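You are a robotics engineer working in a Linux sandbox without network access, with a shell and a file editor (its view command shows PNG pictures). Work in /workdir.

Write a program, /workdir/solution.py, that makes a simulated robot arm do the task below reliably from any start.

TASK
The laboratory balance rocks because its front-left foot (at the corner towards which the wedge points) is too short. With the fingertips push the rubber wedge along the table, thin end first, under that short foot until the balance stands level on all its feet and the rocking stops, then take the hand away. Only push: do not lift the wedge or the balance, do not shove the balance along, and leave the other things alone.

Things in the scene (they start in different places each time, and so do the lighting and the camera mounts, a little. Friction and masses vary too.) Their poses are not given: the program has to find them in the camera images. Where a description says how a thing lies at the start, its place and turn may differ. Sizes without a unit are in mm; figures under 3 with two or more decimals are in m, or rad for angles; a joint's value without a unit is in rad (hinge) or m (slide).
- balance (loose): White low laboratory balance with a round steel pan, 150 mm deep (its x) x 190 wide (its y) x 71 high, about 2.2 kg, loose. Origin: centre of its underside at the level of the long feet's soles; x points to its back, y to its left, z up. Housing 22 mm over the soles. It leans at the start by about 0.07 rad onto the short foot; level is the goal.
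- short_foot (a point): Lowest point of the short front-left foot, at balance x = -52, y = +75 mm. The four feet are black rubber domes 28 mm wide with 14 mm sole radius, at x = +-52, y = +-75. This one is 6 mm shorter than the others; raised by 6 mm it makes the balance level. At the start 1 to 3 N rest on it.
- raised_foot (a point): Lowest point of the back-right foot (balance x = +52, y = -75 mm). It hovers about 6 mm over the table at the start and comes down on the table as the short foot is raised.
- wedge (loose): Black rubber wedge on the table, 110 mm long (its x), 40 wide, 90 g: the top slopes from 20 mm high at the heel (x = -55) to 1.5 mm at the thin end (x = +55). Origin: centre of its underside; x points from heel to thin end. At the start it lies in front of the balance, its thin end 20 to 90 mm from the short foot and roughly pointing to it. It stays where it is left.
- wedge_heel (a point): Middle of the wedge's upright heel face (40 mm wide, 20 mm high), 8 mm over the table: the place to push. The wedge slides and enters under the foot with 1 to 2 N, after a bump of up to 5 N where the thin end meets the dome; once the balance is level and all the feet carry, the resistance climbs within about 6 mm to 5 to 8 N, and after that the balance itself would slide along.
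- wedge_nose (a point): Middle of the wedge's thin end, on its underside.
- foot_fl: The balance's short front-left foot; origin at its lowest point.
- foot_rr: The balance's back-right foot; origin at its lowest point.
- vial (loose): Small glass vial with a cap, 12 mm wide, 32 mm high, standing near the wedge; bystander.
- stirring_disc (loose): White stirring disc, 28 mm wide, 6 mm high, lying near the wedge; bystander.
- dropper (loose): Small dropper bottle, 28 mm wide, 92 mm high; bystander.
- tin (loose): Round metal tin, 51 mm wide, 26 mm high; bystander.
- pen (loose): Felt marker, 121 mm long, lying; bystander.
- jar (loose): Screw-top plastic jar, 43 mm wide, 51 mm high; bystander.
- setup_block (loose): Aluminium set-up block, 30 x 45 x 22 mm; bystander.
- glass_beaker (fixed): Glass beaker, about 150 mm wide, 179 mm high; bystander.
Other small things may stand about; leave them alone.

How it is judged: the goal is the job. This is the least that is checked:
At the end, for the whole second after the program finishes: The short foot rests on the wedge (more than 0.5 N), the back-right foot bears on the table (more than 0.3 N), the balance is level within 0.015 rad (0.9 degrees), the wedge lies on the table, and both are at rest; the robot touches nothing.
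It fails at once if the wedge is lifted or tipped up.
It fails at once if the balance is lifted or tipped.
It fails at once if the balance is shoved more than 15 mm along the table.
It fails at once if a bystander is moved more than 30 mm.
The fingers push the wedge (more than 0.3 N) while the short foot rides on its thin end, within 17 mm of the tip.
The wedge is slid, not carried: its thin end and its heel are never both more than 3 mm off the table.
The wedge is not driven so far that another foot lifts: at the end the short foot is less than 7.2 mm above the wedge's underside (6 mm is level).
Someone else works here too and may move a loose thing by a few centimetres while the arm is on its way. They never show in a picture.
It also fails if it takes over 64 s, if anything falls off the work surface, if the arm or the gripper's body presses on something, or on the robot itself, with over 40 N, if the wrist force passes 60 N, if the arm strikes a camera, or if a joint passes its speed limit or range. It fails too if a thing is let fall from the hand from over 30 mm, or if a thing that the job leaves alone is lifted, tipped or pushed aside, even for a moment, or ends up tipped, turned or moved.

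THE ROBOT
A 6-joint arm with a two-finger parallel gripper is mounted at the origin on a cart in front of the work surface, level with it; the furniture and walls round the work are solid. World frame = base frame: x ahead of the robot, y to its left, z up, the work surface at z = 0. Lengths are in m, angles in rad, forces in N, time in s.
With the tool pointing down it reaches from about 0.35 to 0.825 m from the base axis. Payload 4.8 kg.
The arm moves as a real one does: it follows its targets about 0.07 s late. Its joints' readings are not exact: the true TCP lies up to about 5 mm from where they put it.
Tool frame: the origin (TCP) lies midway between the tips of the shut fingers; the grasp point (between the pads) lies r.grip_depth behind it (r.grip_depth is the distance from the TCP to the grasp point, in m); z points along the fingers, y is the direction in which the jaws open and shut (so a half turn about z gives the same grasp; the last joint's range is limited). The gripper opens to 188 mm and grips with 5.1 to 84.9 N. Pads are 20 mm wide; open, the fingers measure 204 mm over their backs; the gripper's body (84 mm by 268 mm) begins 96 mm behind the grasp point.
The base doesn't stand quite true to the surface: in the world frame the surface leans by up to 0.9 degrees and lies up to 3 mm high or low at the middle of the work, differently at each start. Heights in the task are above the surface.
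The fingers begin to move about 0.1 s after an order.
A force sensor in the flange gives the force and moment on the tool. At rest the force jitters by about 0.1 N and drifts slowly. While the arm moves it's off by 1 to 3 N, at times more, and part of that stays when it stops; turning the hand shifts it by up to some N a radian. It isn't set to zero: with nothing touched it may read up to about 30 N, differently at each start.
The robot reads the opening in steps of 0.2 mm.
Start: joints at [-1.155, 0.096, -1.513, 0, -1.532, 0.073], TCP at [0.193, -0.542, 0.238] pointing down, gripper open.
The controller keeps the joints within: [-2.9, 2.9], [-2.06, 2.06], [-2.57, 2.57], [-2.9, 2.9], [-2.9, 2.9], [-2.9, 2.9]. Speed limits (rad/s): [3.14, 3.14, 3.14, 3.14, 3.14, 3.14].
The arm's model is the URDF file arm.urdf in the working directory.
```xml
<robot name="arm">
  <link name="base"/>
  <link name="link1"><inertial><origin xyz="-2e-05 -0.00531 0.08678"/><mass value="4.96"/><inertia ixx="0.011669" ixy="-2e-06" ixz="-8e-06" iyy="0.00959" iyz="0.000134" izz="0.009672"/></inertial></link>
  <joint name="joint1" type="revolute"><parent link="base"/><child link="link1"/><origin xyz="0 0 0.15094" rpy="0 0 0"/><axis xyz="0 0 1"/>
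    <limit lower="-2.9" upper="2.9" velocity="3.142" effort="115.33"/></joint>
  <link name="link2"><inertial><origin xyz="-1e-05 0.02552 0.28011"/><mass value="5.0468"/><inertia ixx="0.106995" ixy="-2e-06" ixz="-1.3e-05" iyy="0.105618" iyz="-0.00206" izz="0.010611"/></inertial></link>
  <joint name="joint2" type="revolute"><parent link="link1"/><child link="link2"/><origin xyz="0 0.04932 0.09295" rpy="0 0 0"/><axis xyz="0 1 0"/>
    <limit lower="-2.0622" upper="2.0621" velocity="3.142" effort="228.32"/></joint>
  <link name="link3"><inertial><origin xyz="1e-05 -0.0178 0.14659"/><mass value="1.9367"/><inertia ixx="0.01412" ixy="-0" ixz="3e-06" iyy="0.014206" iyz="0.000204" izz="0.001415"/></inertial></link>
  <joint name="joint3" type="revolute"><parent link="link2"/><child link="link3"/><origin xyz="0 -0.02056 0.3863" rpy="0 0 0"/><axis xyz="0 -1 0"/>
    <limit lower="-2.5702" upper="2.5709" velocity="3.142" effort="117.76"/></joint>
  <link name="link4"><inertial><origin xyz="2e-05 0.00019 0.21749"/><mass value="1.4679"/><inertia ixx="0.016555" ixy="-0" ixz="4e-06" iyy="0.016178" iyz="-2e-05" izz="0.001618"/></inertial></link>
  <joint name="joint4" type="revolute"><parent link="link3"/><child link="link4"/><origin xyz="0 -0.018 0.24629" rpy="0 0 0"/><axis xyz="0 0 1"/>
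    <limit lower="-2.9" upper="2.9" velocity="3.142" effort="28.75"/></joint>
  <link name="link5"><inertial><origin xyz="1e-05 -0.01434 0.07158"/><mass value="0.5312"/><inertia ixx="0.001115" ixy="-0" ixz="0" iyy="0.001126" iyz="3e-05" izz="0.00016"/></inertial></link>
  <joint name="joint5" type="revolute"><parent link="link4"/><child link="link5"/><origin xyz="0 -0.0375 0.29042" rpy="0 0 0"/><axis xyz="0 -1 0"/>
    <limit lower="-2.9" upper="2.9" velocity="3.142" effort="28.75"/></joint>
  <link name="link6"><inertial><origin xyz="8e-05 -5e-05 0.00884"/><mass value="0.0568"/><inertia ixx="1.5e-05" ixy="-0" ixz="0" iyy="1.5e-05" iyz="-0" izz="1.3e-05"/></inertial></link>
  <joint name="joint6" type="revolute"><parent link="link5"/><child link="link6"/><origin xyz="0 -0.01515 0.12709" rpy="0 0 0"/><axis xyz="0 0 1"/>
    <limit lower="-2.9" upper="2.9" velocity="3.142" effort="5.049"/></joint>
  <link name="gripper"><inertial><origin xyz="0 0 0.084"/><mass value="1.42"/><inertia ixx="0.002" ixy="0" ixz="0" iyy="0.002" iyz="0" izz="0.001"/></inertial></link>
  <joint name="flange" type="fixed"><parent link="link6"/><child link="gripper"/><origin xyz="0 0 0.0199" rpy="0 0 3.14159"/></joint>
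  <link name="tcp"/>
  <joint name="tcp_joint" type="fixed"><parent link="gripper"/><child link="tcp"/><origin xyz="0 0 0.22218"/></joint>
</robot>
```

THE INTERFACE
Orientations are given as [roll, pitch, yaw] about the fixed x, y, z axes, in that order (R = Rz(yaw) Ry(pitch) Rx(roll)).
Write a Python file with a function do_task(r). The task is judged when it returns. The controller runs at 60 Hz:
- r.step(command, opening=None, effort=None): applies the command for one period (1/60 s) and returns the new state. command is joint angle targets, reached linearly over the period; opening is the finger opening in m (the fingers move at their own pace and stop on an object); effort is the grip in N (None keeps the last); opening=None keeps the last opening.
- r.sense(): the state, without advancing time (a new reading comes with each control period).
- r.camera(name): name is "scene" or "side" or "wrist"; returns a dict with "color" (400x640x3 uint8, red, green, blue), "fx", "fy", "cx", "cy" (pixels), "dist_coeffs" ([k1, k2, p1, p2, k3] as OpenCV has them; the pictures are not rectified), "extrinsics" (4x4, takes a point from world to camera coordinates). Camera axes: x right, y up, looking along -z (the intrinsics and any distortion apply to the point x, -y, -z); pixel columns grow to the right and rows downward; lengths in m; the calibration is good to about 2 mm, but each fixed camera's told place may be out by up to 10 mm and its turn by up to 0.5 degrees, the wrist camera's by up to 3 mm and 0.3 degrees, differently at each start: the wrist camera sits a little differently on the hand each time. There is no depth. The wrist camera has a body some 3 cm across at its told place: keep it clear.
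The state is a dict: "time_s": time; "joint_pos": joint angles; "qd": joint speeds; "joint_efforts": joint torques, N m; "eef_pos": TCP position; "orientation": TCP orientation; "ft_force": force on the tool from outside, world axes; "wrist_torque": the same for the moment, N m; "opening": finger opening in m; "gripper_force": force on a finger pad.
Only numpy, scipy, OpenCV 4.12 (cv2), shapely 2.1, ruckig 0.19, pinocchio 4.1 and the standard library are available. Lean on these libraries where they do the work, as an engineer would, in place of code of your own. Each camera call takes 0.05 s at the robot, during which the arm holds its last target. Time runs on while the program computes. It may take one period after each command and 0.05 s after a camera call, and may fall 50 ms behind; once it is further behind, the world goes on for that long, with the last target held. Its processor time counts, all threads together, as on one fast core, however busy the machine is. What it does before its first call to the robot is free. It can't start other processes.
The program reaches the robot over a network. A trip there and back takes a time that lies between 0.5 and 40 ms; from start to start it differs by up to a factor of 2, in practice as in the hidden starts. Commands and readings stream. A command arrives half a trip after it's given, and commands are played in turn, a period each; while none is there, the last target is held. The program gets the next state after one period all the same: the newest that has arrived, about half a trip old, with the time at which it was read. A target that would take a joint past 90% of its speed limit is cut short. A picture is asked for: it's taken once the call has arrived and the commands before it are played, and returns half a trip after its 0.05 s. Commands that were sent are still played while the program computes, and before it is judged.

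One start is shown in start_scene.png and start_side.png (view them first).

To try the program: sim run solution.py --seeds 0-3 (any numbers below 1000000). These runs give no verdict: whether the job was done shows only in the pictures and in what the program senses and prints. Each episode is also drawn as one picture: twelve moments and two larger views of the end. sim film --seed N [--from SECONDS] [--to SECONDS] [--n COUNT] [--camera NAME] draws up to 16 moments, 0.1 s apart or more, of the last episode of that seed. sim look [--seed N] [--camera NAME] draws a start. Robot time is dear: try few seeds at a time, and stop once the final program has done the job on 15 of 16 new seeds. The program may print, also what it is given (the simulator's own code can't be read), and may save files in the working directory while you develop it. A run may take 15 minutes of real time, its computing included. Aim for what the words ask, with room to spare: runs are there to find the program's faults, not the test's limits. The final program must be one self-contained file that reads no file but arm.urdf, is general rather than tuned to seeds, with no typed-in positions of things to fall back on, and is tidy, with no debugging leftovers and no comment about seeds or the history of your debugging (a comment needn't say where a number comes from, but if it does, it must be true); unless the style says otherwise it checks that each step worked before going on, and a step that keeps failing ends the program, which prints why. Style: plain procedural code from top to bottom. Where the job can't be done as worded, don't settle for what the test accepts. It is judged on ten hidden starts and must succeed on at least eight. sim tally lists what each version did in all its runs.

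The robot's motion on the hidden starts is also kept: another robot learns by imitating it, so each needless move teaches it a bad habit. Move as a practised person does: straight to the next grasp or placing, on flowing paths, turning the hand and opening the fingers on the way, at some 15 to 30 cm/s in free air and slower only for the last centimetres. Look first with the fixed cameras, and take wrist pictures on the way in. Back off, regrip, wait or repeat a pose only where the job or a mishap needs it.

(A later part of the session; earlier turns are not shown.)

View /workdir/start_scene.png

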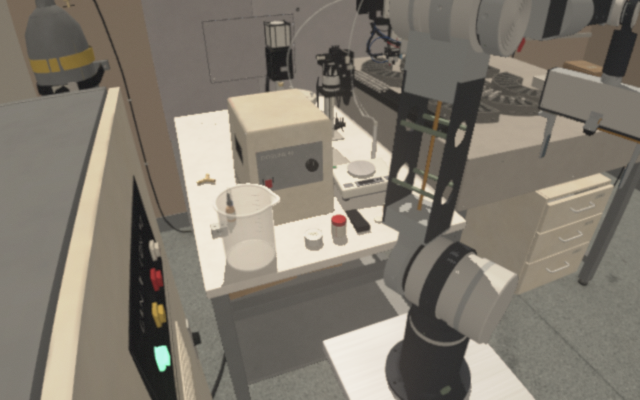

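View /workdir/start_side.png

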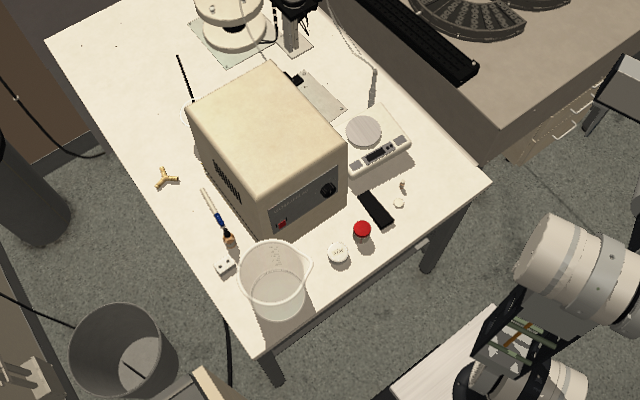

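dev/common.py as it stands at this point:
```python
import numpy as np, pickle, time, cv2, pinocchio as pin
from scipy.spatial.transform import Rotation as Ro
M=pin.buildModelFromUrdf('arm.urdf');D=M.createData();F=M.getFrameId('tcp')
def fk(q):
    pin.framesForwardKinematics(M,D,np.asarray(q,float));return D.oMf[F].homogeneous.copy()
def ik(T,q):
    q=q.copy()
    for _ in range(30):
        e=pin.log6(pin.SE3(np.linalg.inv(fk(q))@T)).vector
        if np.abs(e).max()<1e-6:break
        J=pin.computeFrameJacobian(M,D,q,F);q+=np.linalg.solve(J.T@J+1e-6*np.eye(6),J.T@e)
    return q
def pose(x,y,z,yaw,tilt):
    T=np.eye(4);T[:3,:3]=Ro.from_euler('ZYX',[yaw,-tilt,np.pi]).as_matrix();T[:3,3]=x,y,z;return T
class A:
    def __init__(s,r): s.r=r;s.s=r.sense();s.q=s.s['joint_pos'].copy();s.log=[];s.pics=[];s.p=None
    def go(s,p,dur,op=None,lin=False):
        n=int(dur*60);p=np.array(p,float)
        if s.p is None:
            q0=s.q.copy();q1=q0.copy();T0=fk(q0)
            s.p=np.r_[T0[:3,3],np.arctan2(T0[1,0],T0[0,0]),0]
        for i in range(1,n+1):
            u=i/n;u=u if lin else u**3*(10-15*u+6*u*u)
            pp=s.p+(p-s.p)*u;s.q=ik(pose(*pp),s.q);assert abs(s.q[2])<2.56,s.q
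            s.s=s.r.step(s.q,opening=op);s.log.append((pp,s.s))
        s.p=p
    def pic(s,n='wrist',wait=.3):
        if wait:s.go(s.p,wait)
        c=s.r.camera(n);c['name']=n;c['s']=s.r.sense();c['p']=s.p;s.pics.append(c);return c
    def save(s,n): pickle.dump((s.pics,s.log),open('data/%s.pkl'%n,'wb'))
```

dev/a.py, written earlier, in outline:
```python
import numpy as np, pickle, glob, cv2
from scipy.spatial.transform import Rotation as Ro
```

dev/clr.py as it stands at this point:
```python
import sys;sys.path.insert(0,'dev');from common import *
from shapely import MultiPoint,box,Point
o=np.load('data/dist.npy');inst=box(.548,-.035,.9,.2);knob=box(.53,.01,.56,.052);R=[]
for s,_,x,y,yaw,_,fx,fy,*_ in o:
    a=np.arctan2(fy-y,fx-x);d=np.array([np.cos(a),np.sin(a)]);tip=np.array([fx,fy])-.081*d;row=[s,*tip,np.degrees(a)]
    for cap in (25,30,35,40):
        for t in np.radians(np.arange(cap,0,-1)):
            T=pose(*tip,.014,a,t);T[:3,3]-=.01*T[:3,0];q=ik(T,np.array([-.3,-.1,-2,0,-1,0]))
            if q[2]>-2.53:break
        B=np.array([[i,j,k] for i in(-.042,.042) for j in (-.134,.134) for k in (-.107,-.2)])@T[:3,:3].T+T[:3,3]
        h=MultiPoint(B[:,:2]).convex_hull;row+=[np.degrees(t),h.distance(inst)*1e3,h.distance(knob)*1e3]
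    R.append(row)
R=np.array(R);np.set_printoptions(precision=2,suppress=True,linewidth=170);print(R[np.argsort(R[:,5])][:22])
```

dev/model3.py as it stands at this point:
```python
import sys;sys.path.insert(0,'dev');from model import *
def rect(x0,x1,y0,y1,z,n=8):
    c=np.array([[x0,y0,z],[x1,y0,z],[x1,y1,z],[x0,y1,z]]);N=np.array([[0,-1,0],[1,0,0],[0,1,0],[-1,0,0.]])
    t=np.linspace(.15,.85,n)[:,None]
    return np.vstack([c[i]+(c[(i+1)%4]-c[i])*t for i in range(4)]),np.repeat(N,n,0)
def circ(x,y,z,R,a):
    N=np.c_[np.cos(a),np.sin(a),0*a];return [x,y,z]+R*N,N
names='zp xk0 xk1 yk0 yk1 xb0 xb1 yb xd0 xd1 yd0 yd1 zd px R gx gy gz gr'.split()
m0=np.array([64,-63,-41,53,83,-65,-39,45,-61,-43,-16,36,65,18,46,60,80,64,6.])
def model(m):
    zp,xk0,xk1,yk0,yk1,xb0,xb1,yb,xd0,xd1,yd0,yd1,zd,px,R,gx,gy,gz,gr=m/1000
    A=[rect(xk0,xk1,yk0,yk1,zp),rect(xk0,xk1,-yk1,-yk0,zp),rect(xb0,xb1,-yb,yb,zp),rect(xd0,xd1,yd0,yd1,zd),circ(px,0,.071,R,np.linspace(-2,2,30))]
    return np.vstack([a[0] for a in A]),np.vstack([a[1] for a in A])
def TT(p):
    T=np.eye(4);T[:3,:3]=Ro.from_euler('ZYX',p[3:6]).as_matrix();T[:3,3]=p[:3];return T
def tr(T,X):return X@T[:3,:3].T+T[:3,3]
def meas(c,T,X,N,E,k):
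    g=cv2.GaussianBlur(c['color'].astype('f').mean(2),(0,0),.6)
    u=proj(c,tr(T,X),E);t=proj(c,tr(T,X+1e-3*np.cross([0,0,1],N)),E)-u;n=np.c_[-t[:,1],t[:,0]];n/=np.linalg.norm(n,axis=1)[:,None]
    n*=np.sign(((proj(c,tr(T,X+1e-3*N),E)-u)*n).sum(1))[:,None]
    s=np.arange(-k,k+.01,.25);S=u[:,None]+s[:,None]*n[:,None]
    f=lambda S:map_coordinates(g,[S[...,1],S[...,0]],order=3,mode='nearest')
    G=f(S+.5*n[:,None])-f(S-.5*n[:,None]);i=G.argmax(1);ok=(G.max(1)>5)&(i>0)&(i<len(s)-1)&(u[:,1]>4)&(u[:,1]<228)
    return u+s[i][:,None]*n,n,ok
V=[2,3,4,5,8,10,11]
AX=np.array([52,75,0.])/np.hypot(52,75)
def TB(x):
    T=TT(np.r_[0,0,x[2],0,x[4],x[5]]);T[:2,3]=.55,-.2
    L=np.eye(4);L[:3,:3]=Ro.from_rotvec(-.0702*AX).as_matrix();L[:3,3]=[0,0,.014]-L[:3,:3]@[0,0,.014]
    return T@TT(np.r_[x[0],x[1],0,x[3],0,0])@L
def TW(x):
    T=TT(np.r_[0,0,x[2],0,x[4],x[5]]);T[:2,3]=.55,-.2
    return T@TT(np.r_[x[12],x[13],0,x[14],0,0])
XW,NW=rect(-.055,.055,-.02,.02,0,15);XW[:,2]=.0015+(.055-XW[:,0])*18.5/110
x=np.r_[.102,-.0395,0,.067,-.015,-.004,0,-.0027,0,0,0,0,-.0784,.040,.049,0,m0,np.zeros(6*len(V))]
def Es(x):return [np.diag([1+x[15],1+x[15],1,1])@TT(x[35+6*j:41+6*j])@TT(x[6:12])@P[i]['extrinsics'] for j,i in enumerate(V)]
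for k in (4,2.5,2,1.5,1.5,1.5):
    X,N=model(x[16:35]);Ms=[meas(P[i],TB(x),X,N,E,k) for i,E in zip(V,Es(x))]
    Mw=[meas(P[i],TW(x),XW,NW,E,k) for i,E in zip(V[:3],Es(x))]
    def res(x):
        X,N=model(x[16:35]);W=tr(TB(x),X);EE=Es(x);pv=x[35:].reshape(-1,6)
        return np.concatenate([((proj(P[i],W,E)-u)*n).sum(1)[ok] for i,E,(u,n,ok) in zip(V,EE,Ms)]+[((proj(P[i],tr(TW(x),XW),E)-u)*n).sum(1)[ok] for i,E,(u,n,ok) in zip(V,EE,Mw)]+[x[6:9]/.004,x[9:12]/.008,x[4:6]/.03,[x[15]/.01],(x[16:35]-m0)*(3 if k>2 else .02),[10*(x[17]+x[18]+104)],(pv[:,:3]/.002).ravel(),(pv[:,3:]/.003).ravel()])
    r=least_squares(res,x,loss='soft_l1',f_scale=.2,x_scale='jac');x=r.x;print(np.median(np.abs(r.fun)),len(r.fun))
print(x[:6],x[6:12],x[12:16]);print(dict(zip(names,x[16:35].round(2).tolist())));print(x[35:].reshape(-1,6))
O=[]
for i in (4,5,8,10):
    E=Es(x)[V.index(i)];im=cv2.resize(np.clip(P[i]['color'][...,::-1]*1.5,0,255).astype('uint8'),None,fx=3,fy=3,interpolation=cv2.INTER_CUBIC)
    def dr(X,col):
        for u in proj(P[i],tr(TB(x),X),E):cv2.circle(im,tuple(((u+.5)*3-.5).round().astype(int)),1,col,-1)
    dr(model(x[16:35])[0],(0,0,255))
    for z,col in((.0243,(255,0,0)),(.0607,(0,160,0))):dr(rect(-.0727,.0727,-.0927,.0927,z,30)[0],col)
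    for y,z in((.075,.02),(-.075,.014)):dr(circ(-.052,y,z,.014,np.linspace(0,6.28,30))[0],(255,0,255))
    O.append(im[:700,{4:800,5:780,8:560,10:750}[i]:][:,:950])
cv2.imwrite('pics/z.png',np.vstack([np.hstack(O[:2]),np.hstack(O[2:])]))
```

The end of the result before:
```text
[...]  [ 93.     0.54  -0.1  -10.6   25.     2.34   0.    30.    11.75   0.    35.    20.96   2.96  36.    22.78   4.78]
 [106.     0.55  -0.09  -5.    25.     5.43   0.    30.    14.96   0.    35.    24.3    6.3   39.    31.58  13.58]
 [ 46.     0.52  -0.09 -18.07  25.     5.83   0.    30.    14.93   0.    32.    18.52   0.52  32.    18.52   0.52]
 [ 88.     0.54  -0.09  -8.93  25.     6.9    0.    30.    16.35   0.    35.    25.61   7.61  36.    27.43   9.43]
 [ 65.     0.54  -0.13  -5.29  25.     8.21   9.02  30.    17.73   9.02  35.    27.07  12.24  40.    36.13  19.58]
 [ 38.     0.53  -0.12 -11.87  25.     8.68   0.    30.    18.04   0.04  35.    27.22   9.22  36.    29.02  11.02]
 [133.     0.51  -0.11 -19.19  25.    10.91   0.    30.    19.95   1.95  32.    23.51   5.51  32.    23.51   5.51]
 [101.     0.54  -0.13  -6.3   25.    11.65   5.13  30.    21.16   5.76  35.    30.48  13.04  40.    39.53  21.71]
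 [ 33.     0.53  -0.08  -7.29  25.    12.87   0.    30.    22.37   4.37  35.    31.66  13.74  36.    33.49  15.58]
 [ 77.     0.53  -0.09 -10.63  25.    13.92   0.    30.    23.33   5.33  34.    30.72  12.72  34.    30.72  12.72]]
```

```bash
cd /workdir; cat > dev/clr2.py <<'E'
import sys;sys.path.insert(0,'dev');from common import *
from shapely import MultiPoint,box,Point
o=np.load('data/dist.npy');inst=box(.548,-.035,.9,.2).union(box(.53,.01,.56,.052));R=[];Q=[]
R0=np.array([[0,-1,0],[-1,0,0],[0,0,-1.]])
def hp(x,y,z,a,roll,tilt):
    T=np.eye(4);T[:3,:3]=Ro.from_euler('ZXY',[a,roll,-tilt]).as_matrix()@R0;T[:3,3]=np.array([x,y,z])+.007*T[:3,1];return T
for s,_,x,y,yaw,_,fx,fy,*_ in o:
    a=np.arctan2(fy-y,fx-x);d=np.array([np.cos(a),np.sin(a)]);tip=np.array([fx,fy])-.081*d;row=[s,*tip,np.degrees(a)]
    for roll in (15,20,25,30):
        T=hp(*tip,.012,a,np.radians(roll),np.radians(12))
        B=np.array([[i,j,k] for i in(-.042,.042) for j in (-.134,.134) for k in (-.107,-.2)])@T[:3,:3].T+T[:3,3]
        row+=[MultiPoint(B[:,:2]).convex_hull.distance(inst)*1e3]
    a=np.radians(yaw);d=np.array([np.cos(a),np.sin(a)])
    Q.append(ik(hp(*(np.array([x,y])-.075*d),.012,a,np.radians(25),np.radians(12)),np.array([-.6,-.1,-2,0,-1,1])))
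    R.append(row)
R=np.array(R);np.set_printoptions(precision=2,suppress=True,linewidth=170);print(R[np.argsort(R[:,5])][:12]);print(np.min(Q,0),np.max(Q,0))
print(np.c_[o[:,0],o[:,9:11],o[:,4]-o[:,8]][np.argsort(-np.abs(o[:,10]+3)/o[:,9])][:15])
E
python3 dev/clr2.py; sed -i 's/-61,-43,-16,36,65/-62.5,-45.3,-16,36,65/; s/(4,2.5,2,1.5,1.5,1.5)/(2,2,2,1.5,1.5,1.5)/;s/(3 if k>2 else .02)/(30 if k>1.7 else .02)/' dev/model3.py; python3 dev/model3.py | head -8
```

```text
[[ 84.     0.53  -0.06  10.08   0.    11.83  23.61  35.26]
 [  8.     0.54  -0.05   2.02   3.57  13.84  24.1   34.25]
 [ 50.     0.53  -0.07   7.99  19.22  31.11  42.96  54.68]
 [ 34.     0.51  -0.07   2.34  22.47  33.3   44.08  54.74]
 [ 76.     0.51  -0.06  -6.58  23.15  33.86  44.53  55.07]
 [ 19.     0.51  -0.07  -3.19  24.13  34.96  45.74  56.39]
 [124.     0.52  -0.08   6.36  26.26  38.2   50.09  61.85]
 [ 91.     0.49  -0.06 -12.42  27.73  38.71  49.65  60.44]
 [126.     0.5   -0.07  -9.61  28.71  39.63  50.5   61.24]
 [ 21.     0.5   -0.1   15.87  28.14  39.69  51.19  62.58]
 [ 13.     0.5   -0.11  21.77  29.76  40.91  52.02  63.01]
 [ 36.     0.51  -0.07  -6.74  31.66  42.35  52.99  63.51]]
[-0.78 -0.39 -2.42  0.41 -1.34  0.41] [-0.36  0.19 -1.9   0.56 -0.91  1.41]
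[[ 35.    21.19 -25.03  -7.  ]
 [126.    21.92 -24.42  -7.  ]
 [ 59.    21.69 -20.81  -7.  ]
 [108.    28.48 -23.51  -6.  ]
 [ 20.    32.09 -25.64  -8.  ]
 [ 25.    19.58 -15.1   -6.  ]
 [ 76.    16.88 -13.42  -9.  ]
 [ 28.    20.1  -15.37  -7.  ]
 [118.    38.79 -26.79  -7.  ]
 [107.    36.9  -24.99  -8.  ]
 [ 49.    41.11 -26.82  -9.  ]
 [ 13.    42.97  18.64   9.  ]
 [131.    30.85  12.45  -1.  ]
 [ 10.    39.92 -21.78  -5.  ]
 [ 11.    43.68  17.41   7.  ]]
0.15434028506252703 873
0.1681378072055704 939
0.2341988757603677 938
0.12887907678251742 934
0.06171265364917669 950
0.07808046497784796 970
[ 0.1018 -0.0394 -0.0001  0.0658 -0.021  -0.0042] [-0.     -0.0027  0.0008 -0.0013  0.0013  0.0009] [-0.0784  0.0403  0.0502  0.0011]
{'zp': 64.24, 'xk0': -62.99, 'xk1': -41.01, 'yk0': 53.14, 'yk1': 83.17, 'xb0': -61.85, 'xb1': -40.6, 'yb': 45.36, 'xd0': -62.62, 'xd1': -45.2, 'yd0': -15.77, 'yd1': 35.77, 'zd': 65.94, 'px': 18.2, 'R': 46.16, 'gx': 60.0, 'gy': 80.0, 'gz': 64.0, 'gr': 6.0}
```

```bash
cd /workdir; cat > solution.py <<'E'
"""Level a rocking balance by pushing a rubber wedge under its short foot.

A fixed camera finds the wedge. From then on the wrist camera measures the wedge and the
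balance together, by fitting their edges. The shut fingertips push the heel, steer the thin
end to the foot, and stop when the foot has climbed far enough up the slope.
"""
import cv2
import numpy as np
import pinocchio as pin
from scipy.optimize import least_squares
from scipy.spatial.transform import Rotation

cv2.setNumThreads(1)
DT = 1 / 60

# The wedge, in its own frame.
HALF_LENGTH, HALF_WIDTH, HEEL_HEIGHT, NOSE_HEIGHT = 0.055, 0.020, 0.020, 0.0015

# The balance, in its own frame. Markings are (x0, x1, y0, y1, z), measured in wrist pictures.
SHORT_FOOT = np.array([-0.052, 0.075, 0.006])
ROCKING_AXIS = np.array([0.052, 0.075, 0]) / np.hypot(0.052, 0.075)
START_LEAN = 0.07
LEFT_KEY = (-0.063, -0.041, 0.0531, 0.0831, 0.064)
RIGHT_KEY = (-0.063, -0.041, -0.0831, -0.0531, 0.064)
BEZEL = (-0.0671, -0.0406, -0.0453, 0.0453, 0.064)
DISPLAY = (-0.0625, -0.0452, -0.0158, 0.0358, 0.0653)
PAN_CENTRE, PAN_RADIUS = np.array([0.0182, 0, 0.071]), 0.0461

# Depth is how far the wedge's thin end is past the short foot. The foot stands 6 mm high at a
# depth of 25.6 mm and 7.2 mm high at 32.7 mm.
GOAL_DEPTH = 0.029

# The hand pushes with its long side along the wedge, leaning right and a little back: that
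# keeps its wide body clear of the apparatus on the left and gives the camera a good view.
SIDE_LEAN, BACK_LEAN = np.radians(25), np.radians(12)
FINGER_THICKNESS = 0.007
PUSH_HEIGHT = 0.012
FORCE_LIMIT = 12.0

# The scene is a vector: wedge x, y, yaw; balance x, y, yaw; its lean; the table's height
# under the wedge and its slopes along x and y.
WEDGE, BALANCE, LEAN, HEIGHT, SLOPES = slice(0, 3), slice(3, 6), 6, 7, slice(8, 10)

MODEL = pin.buildModelFromUrdf("arm.urdf")
DATA = MODEL.createData()
TCP = MODEL.getFrameId("tcp")


class Failure(Exception):
    """A step that cannot be done; the text says why."""


# ---------------------------------------------------------------- geometry

def along(yaw):
    return np.array([np.cos(yaw), np.sin(yaw)])


def across(yaw):
    return np.array([-np.sin(yaw), np.cos(yaw)])


def transform(frame, points):
    return points @ frame[:3, :3].T + frame[:3, 3]


def table_height(scene, xy):
    return scene[HEIGHT] + scene[SLOPES] @ (xy - scene[:2])


def frame_on_table(scene, pose):
    """Frame of a thing that stands on the table at pose (x, y, yaw)."""
    frame = np.eye(4)
    frame[:3, :3] = pin.rpy.rpyToMatrix(scene[9], -scene[8], 0) @ pin.rpy.rpyToMatrix(0, 0, pose[2])
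    frame[:3, 3] = pose[0], pose[1], table_height(scene, pose[:2])
    return frame


def wedge_frame(scene):
    return frame_on_table(scene, scene[WEDGE])


def balance_frame(scene):
    """The balance rocks about the line through its front-right and back-left soles."""
    rock = np.eye(4)
    rock[:3, :3] = pin.exp3(-scene[LEAN] * ROCKING_AXIS)
    rock[:3, 3] = 0.014 * (np.array([0, 0, 1]) - rock[:3, 2])
    return frame_on_table(scene, scene[BALANCE]) @ rock


def foot_on_wedge(scene):
    """Depth, and how far the short foot is to the left of the wedge's middle line."""
    offset = transform(balance_frame(scene), SHORT_FOOT + [0, 0, 0.014])[:2] - scene[:2]
    return HALF_LENGTH - offset @ along(scene[2]), offset @ across(scene[2])


def hand_at_heel(scene, back=0.0, left=0.0, up=0.0):
    """Hand pose at an offset from the place to push."""
    yaw = scene[2]
    xy = scene[:2] - (HALF_LENGTH + back) * along(yaw) + left * across(yaw)
    return np.array([*xy, table_height(scene, xy) + PUSH_HEIGHT + up, yaw, SIDE_LEAN, BACK_LEAN])


# ---------------------------------------------------------------- arm
# A hand pose is x, y, z of the fingertips' leading edge, push heading, side lean, back lean.

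UPRIGHT = np.array([[0, -1, 0], [-1, 0, 0], [0, 0, -1.0]])


def tcp_frame(pose):
    frame = np.eye(4)
    frame[:3, :3] = Rotation.from_euler("ZXY", pose[3:] * [1, 1, -1]).as_matrix() @ UPRIGHT
    frame[:3, 3] = pose[:3] + FINGER_THICKNESS * frame[:3, 1]
    return frame


def hand_pose(frame):
    angles = Rotation.from_matrix(frame[:3, :3] @ UPRIGHT.T).as_euler("ZXY") * [1, 1, -1]
    return np.r_[frame[:3, 3] - FINGER_THICKNESS * frame[:3, 1], angles]


def forward_kinematics(joints):
    pin.framesForwardKinematics(MODEL, DATA, joints)
    return DATA.oMf[TCP].homogeneous


def inverse_kinematics(frame, joints):
    for _ in range(20):
        error = pin.log6(pin.SE3(np.linalg.inv(forward_kinematics(joints)) @ frame)).vector
        if np.abs(error).max() < 1e-6:
            if np.all(np.abs(joints) < MODEL.upperPositionLimit - 0.02):
                return joints
            break
        joints = joints + np.linalg.solve(pin.computeFrameJacobian(MODEL, DATA, joints, TCP), error)
    raise Failure("the wedge is out of the arm's reach")


def command(r, arm, pose):
    """Send one period's target, fingers shut; returns the force on the hand since its zeroing."""
    arm["joints"] = inverse_kinematics(tcp_frame(pose), arm["joints"])
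    arm["pose"] = pose
    state = r.step(arm["joints"], opening=0.0, effort=40.0)
    arm["force"] += 0.3 * (state["ft_force"] - arm["force"])
    return arm["force"] - arm["zero"]


def hold(r, arm, seconds):
    for _ in range(round(seconds / DT)):
        command(r, arm, arm["pose"])


def glide(r, arm, poses, seconds, force_limit=np.inf):
    """Follow the Bezier curve from here over the poses, rest to rest. False if it hits something."""
    count = round(seconds / DT)
    corners = np.array([arm["pose"], *poses])
    for t in np.arange(1, count + 1) / count:
        share = t * t * (6 - 8 * t + 3 * t * t) if np.isfinite(force_limit) else t ** 3 * (10 - 15 * t + 6 * t * t)
        points = corners
        while len(points) > 1:
            points = points[:-1] + share * np.diff(points, axis=0)
        if np.linalg.norm(command(r, arm, points[0])) > force_limit:
            return False
    return True


# ---------------------------------------------------------------- vision

def take_picture(r, name):
    picture = r.camera(name)
    grey = cv2.cvtColor(picture["color"], cv2.COLOR_RGB2GRAY).astype(np.float32)
    picture["grey"] = cv2.GaussianBlur(grey, (5, 5), 0.7)
    picture["eye"] = np.linalg.inv(picture["extrinsics"])[:3, 3]
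    return picture


def project(picture, points):
    seen = transform(picture["extrinsics"], points)
    ray = seen[..., :2] / seen[..., 2:] * [-1, 1]
    r2 = (ray * ray).sum(-1, keepdims=True)
    k1, k2, _, _, k3 = picture["dist_coeffs"]
    ray = ray * (1 + r2 * (k1 + r2 * (k2 + r2 * k3)))
    return ray * [picture["fx"], picture["fy"]] + [picture["cx"], picture["cy"]]


def sample(picture, pixels):
    return cv2.remap(picture["grey"], pixels.astype(np.float32), None, cv2.INTER_CUBIC,
                     borderMode=cv2.BORDER_REPLICATE).clip(0)


def search(picture, patches, height, centre, reach, yaws, cell):
    """Match a flat pattern against top-down views of the picture; returns score and x, y, yaw.

    The pattern is a list of (x0, x1, y0, y1, shade), the first one being its background.
    """
    xs, ys = np.arange(*patches[0][:2], cell), np.arange(*patches[0][2:4], cell)
    pattern = np.zeros((len(xs), len(ys)), np.float32)
    for x0, x1, y0, y1, shade in patches:
        pattern[np.outer((xs >= x0) & (xs < x1), (ys >= y0) & (ys < y1))] = shade
    pattern = cv2.GaussianBlur(pattern, (0, 0), 0.6)
    grid = np.stack(np.meshgrid(np.arange(xs[0] - reach, xs[-1] + reach, cell),
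                                np.arange(ys[0] - reach, ys[-1] + reach, cell), indexing="ij"), -1)
    matches = []
    for yaw in yaws:
        axes = np.array([along(yaw), across(yaw)])
        points = np.dstack([centre + grid @ axes, np.full(grid.shape[:2], height)])
        view = np.log(sample(picture, project(picture, points)) + 15)
        _, score, _, (j, i) = cv2.minMaxLoc(cv2.matchTemplate(view, pattern, cv2.TM_CCOEFF_NORMED))
        matches.append((score, *(centre + (np.array([i, j]) * cell - reach) @ axes), yaw))
    score, *pose = max(matches)
    return score, np.array(pose)


def search_wedge(picture, centre, reach, yaws, cell):
    patches = [(-0.062, 0.060, -0.027, 0.027, 1), (-HALF_LENGTH, HALF_LENGTH, -HALF_WIDTH, HALF_WIDTH, 0)]
    return search(picture, patches, 0.009, centre, reach, yaws, cell)


def search_balance(picture, centre, reach, yaws, cell):
    patches = [(-0.070, -0.034, -0.045, 0.089, 1), (*LEFT_KEY[:4], 0.55), (*BEZEL[:4], 0.55), (*DISPLAY[:4], 0)]
    return search(picture, patches, 0.060, centre, reach, yaws, cell)


def rectangle_edges(x0, x1, y0, y1, z):
    """Points round a rectangle, with the edge's direction and the outward normal at each."""
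    corners = np.array([[x0, y0, z], [x1, y0, z], [x1, y1, z], [x0, y1, z]])
    edges = []
    for start, end in zip(corners, np.roll(corners, -1, axis=0)):
        length = np.linalg.norm(end - start)
        tangent = (end - start) / length
        normal = np.cross(tangent, [0, 0, 1])
        edges += [(start + d * tangent, tangent, normal)
                  for d in np.linspace(0.003, length - 0.003, round(length / 0.004))]
    return np.array(edges)


def pan_edges():
    """The far half of the pan's rim; the near half shows its side and shadow."""
    return np.array([(PAN_CENTRE + PAN_RADIUS * np.r_[along(a), 0], np.r_[across(a), 0], np.r_[along(a), 0])
                     for a in np.linspace(-0.5, 2.3, 25)])


BALANCE_EDGES = np.vstack([rectangle_edges(*m) for m in (LEFT_KEY, RIGHT_KEY, BEZEL, DISPLAY)] + [pan_edges()])
WEDGE_BASE_EDGES = rectangle_edges(-HALF_LENGTH, HALF_LENGTH, -HALF_WIDTH, HALF_WIDTH, 0)


def wedge_edges(scene, picture):
    """The wedge's outline: a face turned to the camera shows its lower edge, the others their upper."""
    edges = WEDGE_BASE_EDGES.copy()
    points, tangents, normals = edges.transpose(1, 0, 2)
    eye = transform(np.linalg.inv(wedge_frame(scene)), picture["eye"])
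    upper = ((eye - points) * normals).sum(1) < 0
    slope = (HEEL_HEIGHT - NOSE_HEIGHT) / (2 * HALF_LENGTH)
    points[upper, 2] = NOSE_HEIGHT + slope * (HALF_LENGTH - points[upper, 0])
    tangents[upper, 2] = -slope * tangents[upper, 0]
    return edges


def hidden_by_balance(scene, picture, points):
    to_balance = np.linalg.inv(balance_frame(scene))
    points, eye = transform(to_balance, points), transform(to_balance, picture["eye"])
    hidden = np.zeros(len(points), bool)
    for z in (0.022, 0.042, 0.062):
        crossing = points + (eye - points) * (z - points[:, 2:]) / (eye[2] - points[:, 2:])
        hidden |= np.all(np.abs(crossing[:, :2]) < [0.079, 0.099], axis=1)
    return hidden


def in_plain_view(pixels):
    """Inside the wrist picture and clear of the shut fingers and the gripper's body."""
    u, v = pixels.T
    fingers = (v > 222) & (np.abs(u - 320) < 20 + 0.5 * (v - 222))
    return (u > 8) & (u < 632) & (v > 8) & (v < 295) & ~fingers


def find_edges(picture, frame, edges, reach):
    """Look across each model edge for the innermost clear step from dark to light.

    Returns the places found, the normals in the picture, and which were in view and found.
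    """
    points, tangents, normals = edges.transpose(1, 0, 2)
    pixels = project(picture, transform(frame, points))
    tangent = project(picture, transform(frame, points + 0.001 * tangents)) - pixels
    outward = project(picture, transform(frame, points + 0.001 * normals)) - pixels
    normal = tangent[:, ::-1] * [1, -1] / np.linalg.norm(tangent, axis=1, keepdims=True)
    normal *= np.sign((normal * outward).sum(1, keepdims=True))
    offsets = np.arange(-reach - 1, reach + 1.1, 0.5)
    profile = sample(picture, pixels[:, None] + offsets[:, None] * normal[:, None])
    rise = profile[:, 2:] - profile[:, :-2]
    contrast = (rise / (profile[:, 2:] + profile[:, :-2] + 30))[:, 1:-1]
    peaks = (rise[:, 1:-1] >= rise[:, :-2]) & (rise[:, 1:-1] > rise[:, 2:])
    peaks &= (rise[:, 1:-1] > 4) & (contrast > 0.03) & (contrast > 0.4 * contrast.max(1, keepdims=True))
    index, rows = peaks.argmax(1), np.arange(len(points))
    before, top, after = (rise[rows, index + k] for k in range(3))
    offset = offsets[index + 2] + 0.25 * (after - before) / np.maximum(2 * top - before - after, 1e-3)
    return pixels + offset[:, None] * normal, normal, in_plain_view(pixels), peaks.any(1)


def fit_scene(picture, scene, spread, reaches):
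    """Fit the scene to the edges in a wrist picture, held to the given scene by its spread.

    Returns the scene and, for the wedge and the balance, the numbers of edge points that
    should show and that do.
    """
    prior = scene
    for reach in reaches:
        matches = []
        for frame_of, edges in ((wedge_frame, wedge_edges(scene, picture)), (balance_frame, BALANCE_EDGES)):
            found, normals, in_view, clear = find_edges(picture, frame_of(scene), edges, reach)
            if frame_of is wedge_frame:
                in_view &= ~hidden_by_balance(scene, picture, transform(frame_of(scene), edges[:, 0]))
            use = in_view & clear
            matches.append((frame_of, edges[use, 0], found[use], normals[use], in_view.sum()))

        def misses(candidate):
            return [((project(picture, transform(frame_of(candidate), points)) - found) * normals).sum(1)
                    for frame_of, points, found, normals, _ in matches]

        def residuals(change):
            edge_misses = np.concatenate(misses(prior + change * spread)) / 0.4
            return np.r_[np.sign(edge_misses) * np.sqrt(np.log1p(edge_misses ** 2)), change]

        scene = prior + spread * least_squares(residuals, (scene - prior) / spread, max_nfev=5).x
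    counts = [(match[-1], np.sum(np.abs(miss) < 0.8)) for match, miss in zip(matches, misses(scene))]
    return scene, counts


# ---------------------------------------------------------------- the job

def locate_wedge(r):
    """A first, rough scene from a fixed camera. The heel is the end nearer the robot."""
    for name in ("side", "scene"):
        score, wedge = search_wedge(take_picture(r, name), np.array([0.58, 0]), 0.3,
                                    np.radians(np.arange(-60, 61, 5)), 0.004)
        if score > 0.7:
            return np.r_[wedge, 0, 0, 0, START_LEAN, 0, 0, 0]
    raise Failure("neither fixed camera shows the wedge")


def survey(r, scene):
    """Find the wedge and the balance afresh in a wrist picture from above."""
    picture = take_picture(r, "wrist")
    scene = scene.copy()
    _, scene[WEDGE] = search_wedge(picture, scene[:2], 0.06, scene[2] + np.radians(np.arange(-24, 25, 4)), 0.003)
    guess = scene[:2] + 0.16 * along(scene[2]) - 0.075 * across(scene[2])
    _, rough = search_balance(picture, guess, 0.08, scene[2] + np.radians(np.arange(-30, 31, 5)), 0.003)
    _, scene[BALANCE] = search_balance(picture, rough[:2], 0.009, rough[2] + np.radians(np.arange(-4, 4.1, 1)), 0.0012)
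    scene[3:5] += 0.0035 * (along(scene[5]) * 0.82 - across(scene[5]) * 0.57)
    spread = np.array([0.01, 0.01, 0.1, 0.01, 0.01, 0.1, 0.001, 0.004, 0.01, 0.01])
    scene, counts = fit_scene(picture, scene, spread, (5, 3, 2))
    print("survey", counts, scene.round(4), np.round(foot_on_wedge(scene), 4))
    return scene, picture


def track(r, arm, scene):
    """Correct the predicted scene by a wrist picture."""
    picture = take_picture(r, "wrist")
    seen_from = hand_pose(np.linalg.inv(picture["extrinsics"]) @ arm["mount"])
    lag = arm["pose"] - seen_from
    scene = scene.copy()
    scene[:2] -= lag[:2]
    depth, _ = foot_on_wedge(scene)
    lean_spread = 0.02 if depth > -0.012 else 0.001
    spread = np.array([0.005, 0.005, 0.05, 0.002, 0.002, 0.01, lean_spread, 0.001, 0.002, 0.002])
    scene, counts = fit_scene(picture, scene, spread, (7, 3, 2))
    hand = seen_from[:2] - scene[:2]
    print("track", round(r.sense()["time_s"], 2), np.ravel(counts), scene.round(4), np.round(foot_on_wedge(scene), 4),
          np.round([hand @ along(scene[2]), hand @ across(scene[2]), seen_from[3] - scene[2]], 4), lag[:2].round(4))
    scene[:2] += lag[:2]
    return scene


def push(r, arm, scene, distance, speed, stop):
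    """Push the wedge on by a distance, steering its thin end to the foot; returns the predicted scene."""
    scene = scene.copy()
    hand = arm["pose"][:2] - scene[:2]
    back, left = -HALF_LENGTH - hand @ along(scene[2]), hand @ across(scene[2])
    skew = arm["pose"][3] - scene[2]
    while distance > 1e-5:
        arm["speed"] = min(arm["speed"] + 0.15 * DT, speed, np.sqrt(0.2 * distance) if stop else speed)
        step = min(arm["speed"] * DT, distance)
        depth, aside = foot_on_wedge(scene)
        bearing = aside / max(-depth, 0.02) if depth < -0.005 else 0.0
        nose_drift = np.clip(bearing, -0.35, 0.35)
        heel_drift = np.clip(-0.8 * bearing, -0.45, 0.45)
        shift = step * (along(scene[2]) + (nose_drift + heel_drift) / 2 * across(scene[2]))
        scene[HEIGHT] += scene[SLOPES] @ shift
        scene[:2] += shift
        scene[2] += step * (nose_drift - heel_drift) / (2 * HALF_LENGTH)
        scene[LEAN] = np.interp(depth, [-0.0063, 0, 0.0256], [START_LEAN, 0.051, 0])
        skew *= 1 - step / 0.02
        pose = hand_at_heel(scene, back, left)
        pose[2] = arm["pose"][2] + scene[SLOPES] @ (pose[:2] - arm["pose"][:2])
        pose[3] += skew
        distance -= step
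        if np.linalg.norm(command(r, arm, pose)) > FORCE_LIMIT:
            raise Failure("too hard")
    if stop:
        arm["speed"] = 0.0
    return scene


def level_balance(r, arm):
    scene = locate_wedge(r)
    hover = hand_at_heel(scene, left=-0.04, up=0.10)
    glide(r, arm, [hover], 2.2)
    hold(r, arm, 0.1)
    scene, picture = survey(r, scene)
    arm["mount"] = picture["extrinsics"] @ forward_kinematics(r.sense()["joint_pos"])
    arm["zero"] = r.sense()["ft_force"]
    left = np.clip(-0.5 * foot_on_wedge(scene)[1], -0.007, 0.007)
    glide(r, arm, [hand_at_heel(scene, 0.025, left, 0.04), hand_at_heel(scene, 0.025, left, -0.004),
                   hand_at_heel(scene, 0.002, left)], 1.4, FORCE_LIMIT)
    scene = track(r, arm, scene)
    for _ in range(14):
        remaining = GOAL_DEPTH - foot_on_wedge(scene)[0]
        if remaining < 0.001:
            break
        last = remaining < 0.016
        scene = push(r, arm, scene, remaining if last else 0.01, 0.015 if remaining < 0.045 else 0.03, last)
        if last:
            hold(r, arm, 0.2)
        scene = track(r, arm, scene)
    glide(r, arm, [hand_at_heel(scene, 0.03), hand_at_heel(scene, 0.03, -0.02, 0.06)], 1.0)
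    hold(r, arm, 0.2)
    track(r, arm, scene)


def do_task(r):
    state = r.sense()
    arm = {"joints": state["joint_pos"], "pose": hand_pose(forward_kinematics(state["joint_pos"])),
           "force": state["ft_force"].copy(), "zero": state["ft_force"], "speed": 0.0}
    try:
        level_balance(r, arm)
    except Failure as failure:
        print("Stopped:", failure)
E
cat > dev/wrap.py <<'E'

import pickle as _p, time as _t
np.set_printoptions(suppress=True,linewidth=200)
_do=do_task
class _R:
    def __init__(s,r): s.r=r;s.pics=[];s.log=[];s.grip_depth=r.grip_depth
    def sense(s): return s.r.sense()
    def step(s,q,**k):
        st=s.r.step(q,**k);s.log.append((np.array(q),st));return st
    def camera(s,n):
        c=s.r.camera(n);s.pics.append(dict(c,name=n,k=len(s.log),s=s.r.sense()));return c
def do_task(r):
    w=_R(r)
    try:_do(w)
    finally:
        n='r%d'%(_t.time()*10%1e7);print('saved',n);_p.dump((w.pics,w.log),open('data/%s.pkl'%n,'wb'))
E
cat > run.sh <<'E'
cd /workdir; cat solution.py dev/wrap.py > dev/rec.py; sim run dev/rec.py --seeds $1
E
mv run.sh dev/; sh dev/run.sh 18
```

```text
seed 18: ran (13.78 s, 0.15 s of it while the program computed)
  peaks (forces smoothed over 0.04 s; joint_speed as a share of its limit): {'wrist_N': 8.05, 'joint_speed': 0.17}
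  printed:
    survey [(np.int64(76), np.int64(49)), (np.int64(156), np.int64(146))] [ 0.4706 -0.1709  0.0296  0.6491 -0.2372  0.0583  0.0696 -0.0006  0.0239 -0.0079] [-0.0669  0.0021]
    track 3.98 [63 41 19 18] [ 0.472  -0.167   0.0546  0.6492 -0.2361  0.0565  0.0695 -0.0006  0.0266 -0.0092] [-0.0655 -0.0036] [-0.0588 -0.0032 -0.0249] [ 0.0002 -0.0002]
    track 4.48 [63 42 28 24] [ 0.4787 -0.167   0.0351  0.6497 -0.236   0.0544  0.0699 -0.0008  0.0292 -0.0108] [-0.0595 -0.0007] [-0.0569 -0.0037 -0.0035] [0.0016 0.0001]
    track 4.88 [63 43 41 35] [ 0.4886 -0.1667  0.0276  0.6502 -0.2358  0.054   0.0699 -0.0009  0.0314 -0.0119] [-0.0501  0.0004] [-0.057  -0.004   0.0038] [0.0018 0.0001]
    track 5.28 [64 46 52 44] [ 0.4982 -0.1669  0.0265  0.6494 -0.2365  0.0524  0.0699 -0.0003  0.0335 -0.013 ] [-0.0398  0.0003] [-0.0565 -0.0037  0.0046] [0.0018 0.    ]
    track 5.69 [64 46 57 47] [ 0.508  -0.1667  0.0233  0.6499 -0.2366  0.0495  0.07   -0.0003  0.0351 -0.0151] [-0.0307  0.0007] [-0.0563 -0.0039  0.0074] [0.0018 0.    ]
    track 6.09 [64 47 69 53] [ 0.5182 -0.1663  0.0214  0.6507 -0.2362  0.0478  0.07   -0.0005  0.0363 -0.017 ] [-0.0214  0.0012] [-0.0564 -0.0043  0.01  ] [ 0.0018 -0.    ]
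    track 6.49 [54 42 78 55] [ 0.5281 -0.1654  0.0244  0.6513 -0.2355  0.045   0.0639 -0.0013  0.0363 -0.0187] [-0.0123  0.0012] [-0.0565 -0.0052  0.0106] [0.0019 0.    ]
    track 7.23 [50 39 87 63] [ 0.5356 -0.1661  0.0407  0.6523 -0.2356  0.0352  0.0692 -0.0009  0.0378 -0.0204] [-0.0065  0.0015] [-0.0562 -0.005  -0.0032] [0.004  0.0015]
    track 7.97 [45 37 98 72] [ 0.5492 -0.1653  0.0258  0.6532 -0.2356  0.0312  0.0404 -0.0007  0.0376 -0.0215] [0.006  0.0022] [-0.0563 -0.0049  0.0121] [0.0006 0.0002]
    track 8.71 [ 40  36 103  73] [ 0.5584 -0.1651  0.0145  0.6544 -0.2361  0.0218  0.0374  0.0002  0.0384 -0.0229] [0.0133 0.0027] [-0.0562 -0.0048  0.0193] [ 0.0013 -0.0005]
    track 9.97 [ 35  34 110  85] [ 0.5701 -0.1641  0.0162  0.6561 -0.2357  0.004   0.0249  0.0004  0.0385 -0.0243] [0.0219 0.0031] [-0.0559 -0.0044  0.0091] [ 0.0037 -0.0016]
    track 10.56 [ 34  32 112  87] [ 0.5738 -0.1629  0.0335  0.6577 -0.2355 -0.0152  0.0219  0.0004  0.039  -0.0261] [0.0225 0.0026] [-0.056  -0.0045 -0.0077] [ 0.0035 -0.0017]
    track 11.13 [ 33  28 116  88] [ 0.5768 -0.1626  0.0539  0.6577 -0.2359 -0.0244  0.0124  0.0009  0.0394 -0.0267] [0.0248 0.0018] [-0.056  -0.0037 -0.0265] [ 0.0034 -0.0016]
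    track 12.4 [ 43  39 160 144] [ 0.5771 -0.164   0.0581  0.6548 -0.2368  0.0039 -0.0226  0.0003  0.0413 -0.026 ] [0.0302 0.001 ] [-0.0823 -0.0198 -0.0046] [ 0.0003 -0.0002]
    saved r2177304
seed 18 drawn, picture: /workdir/pics/film_3_18.png
1 run
```

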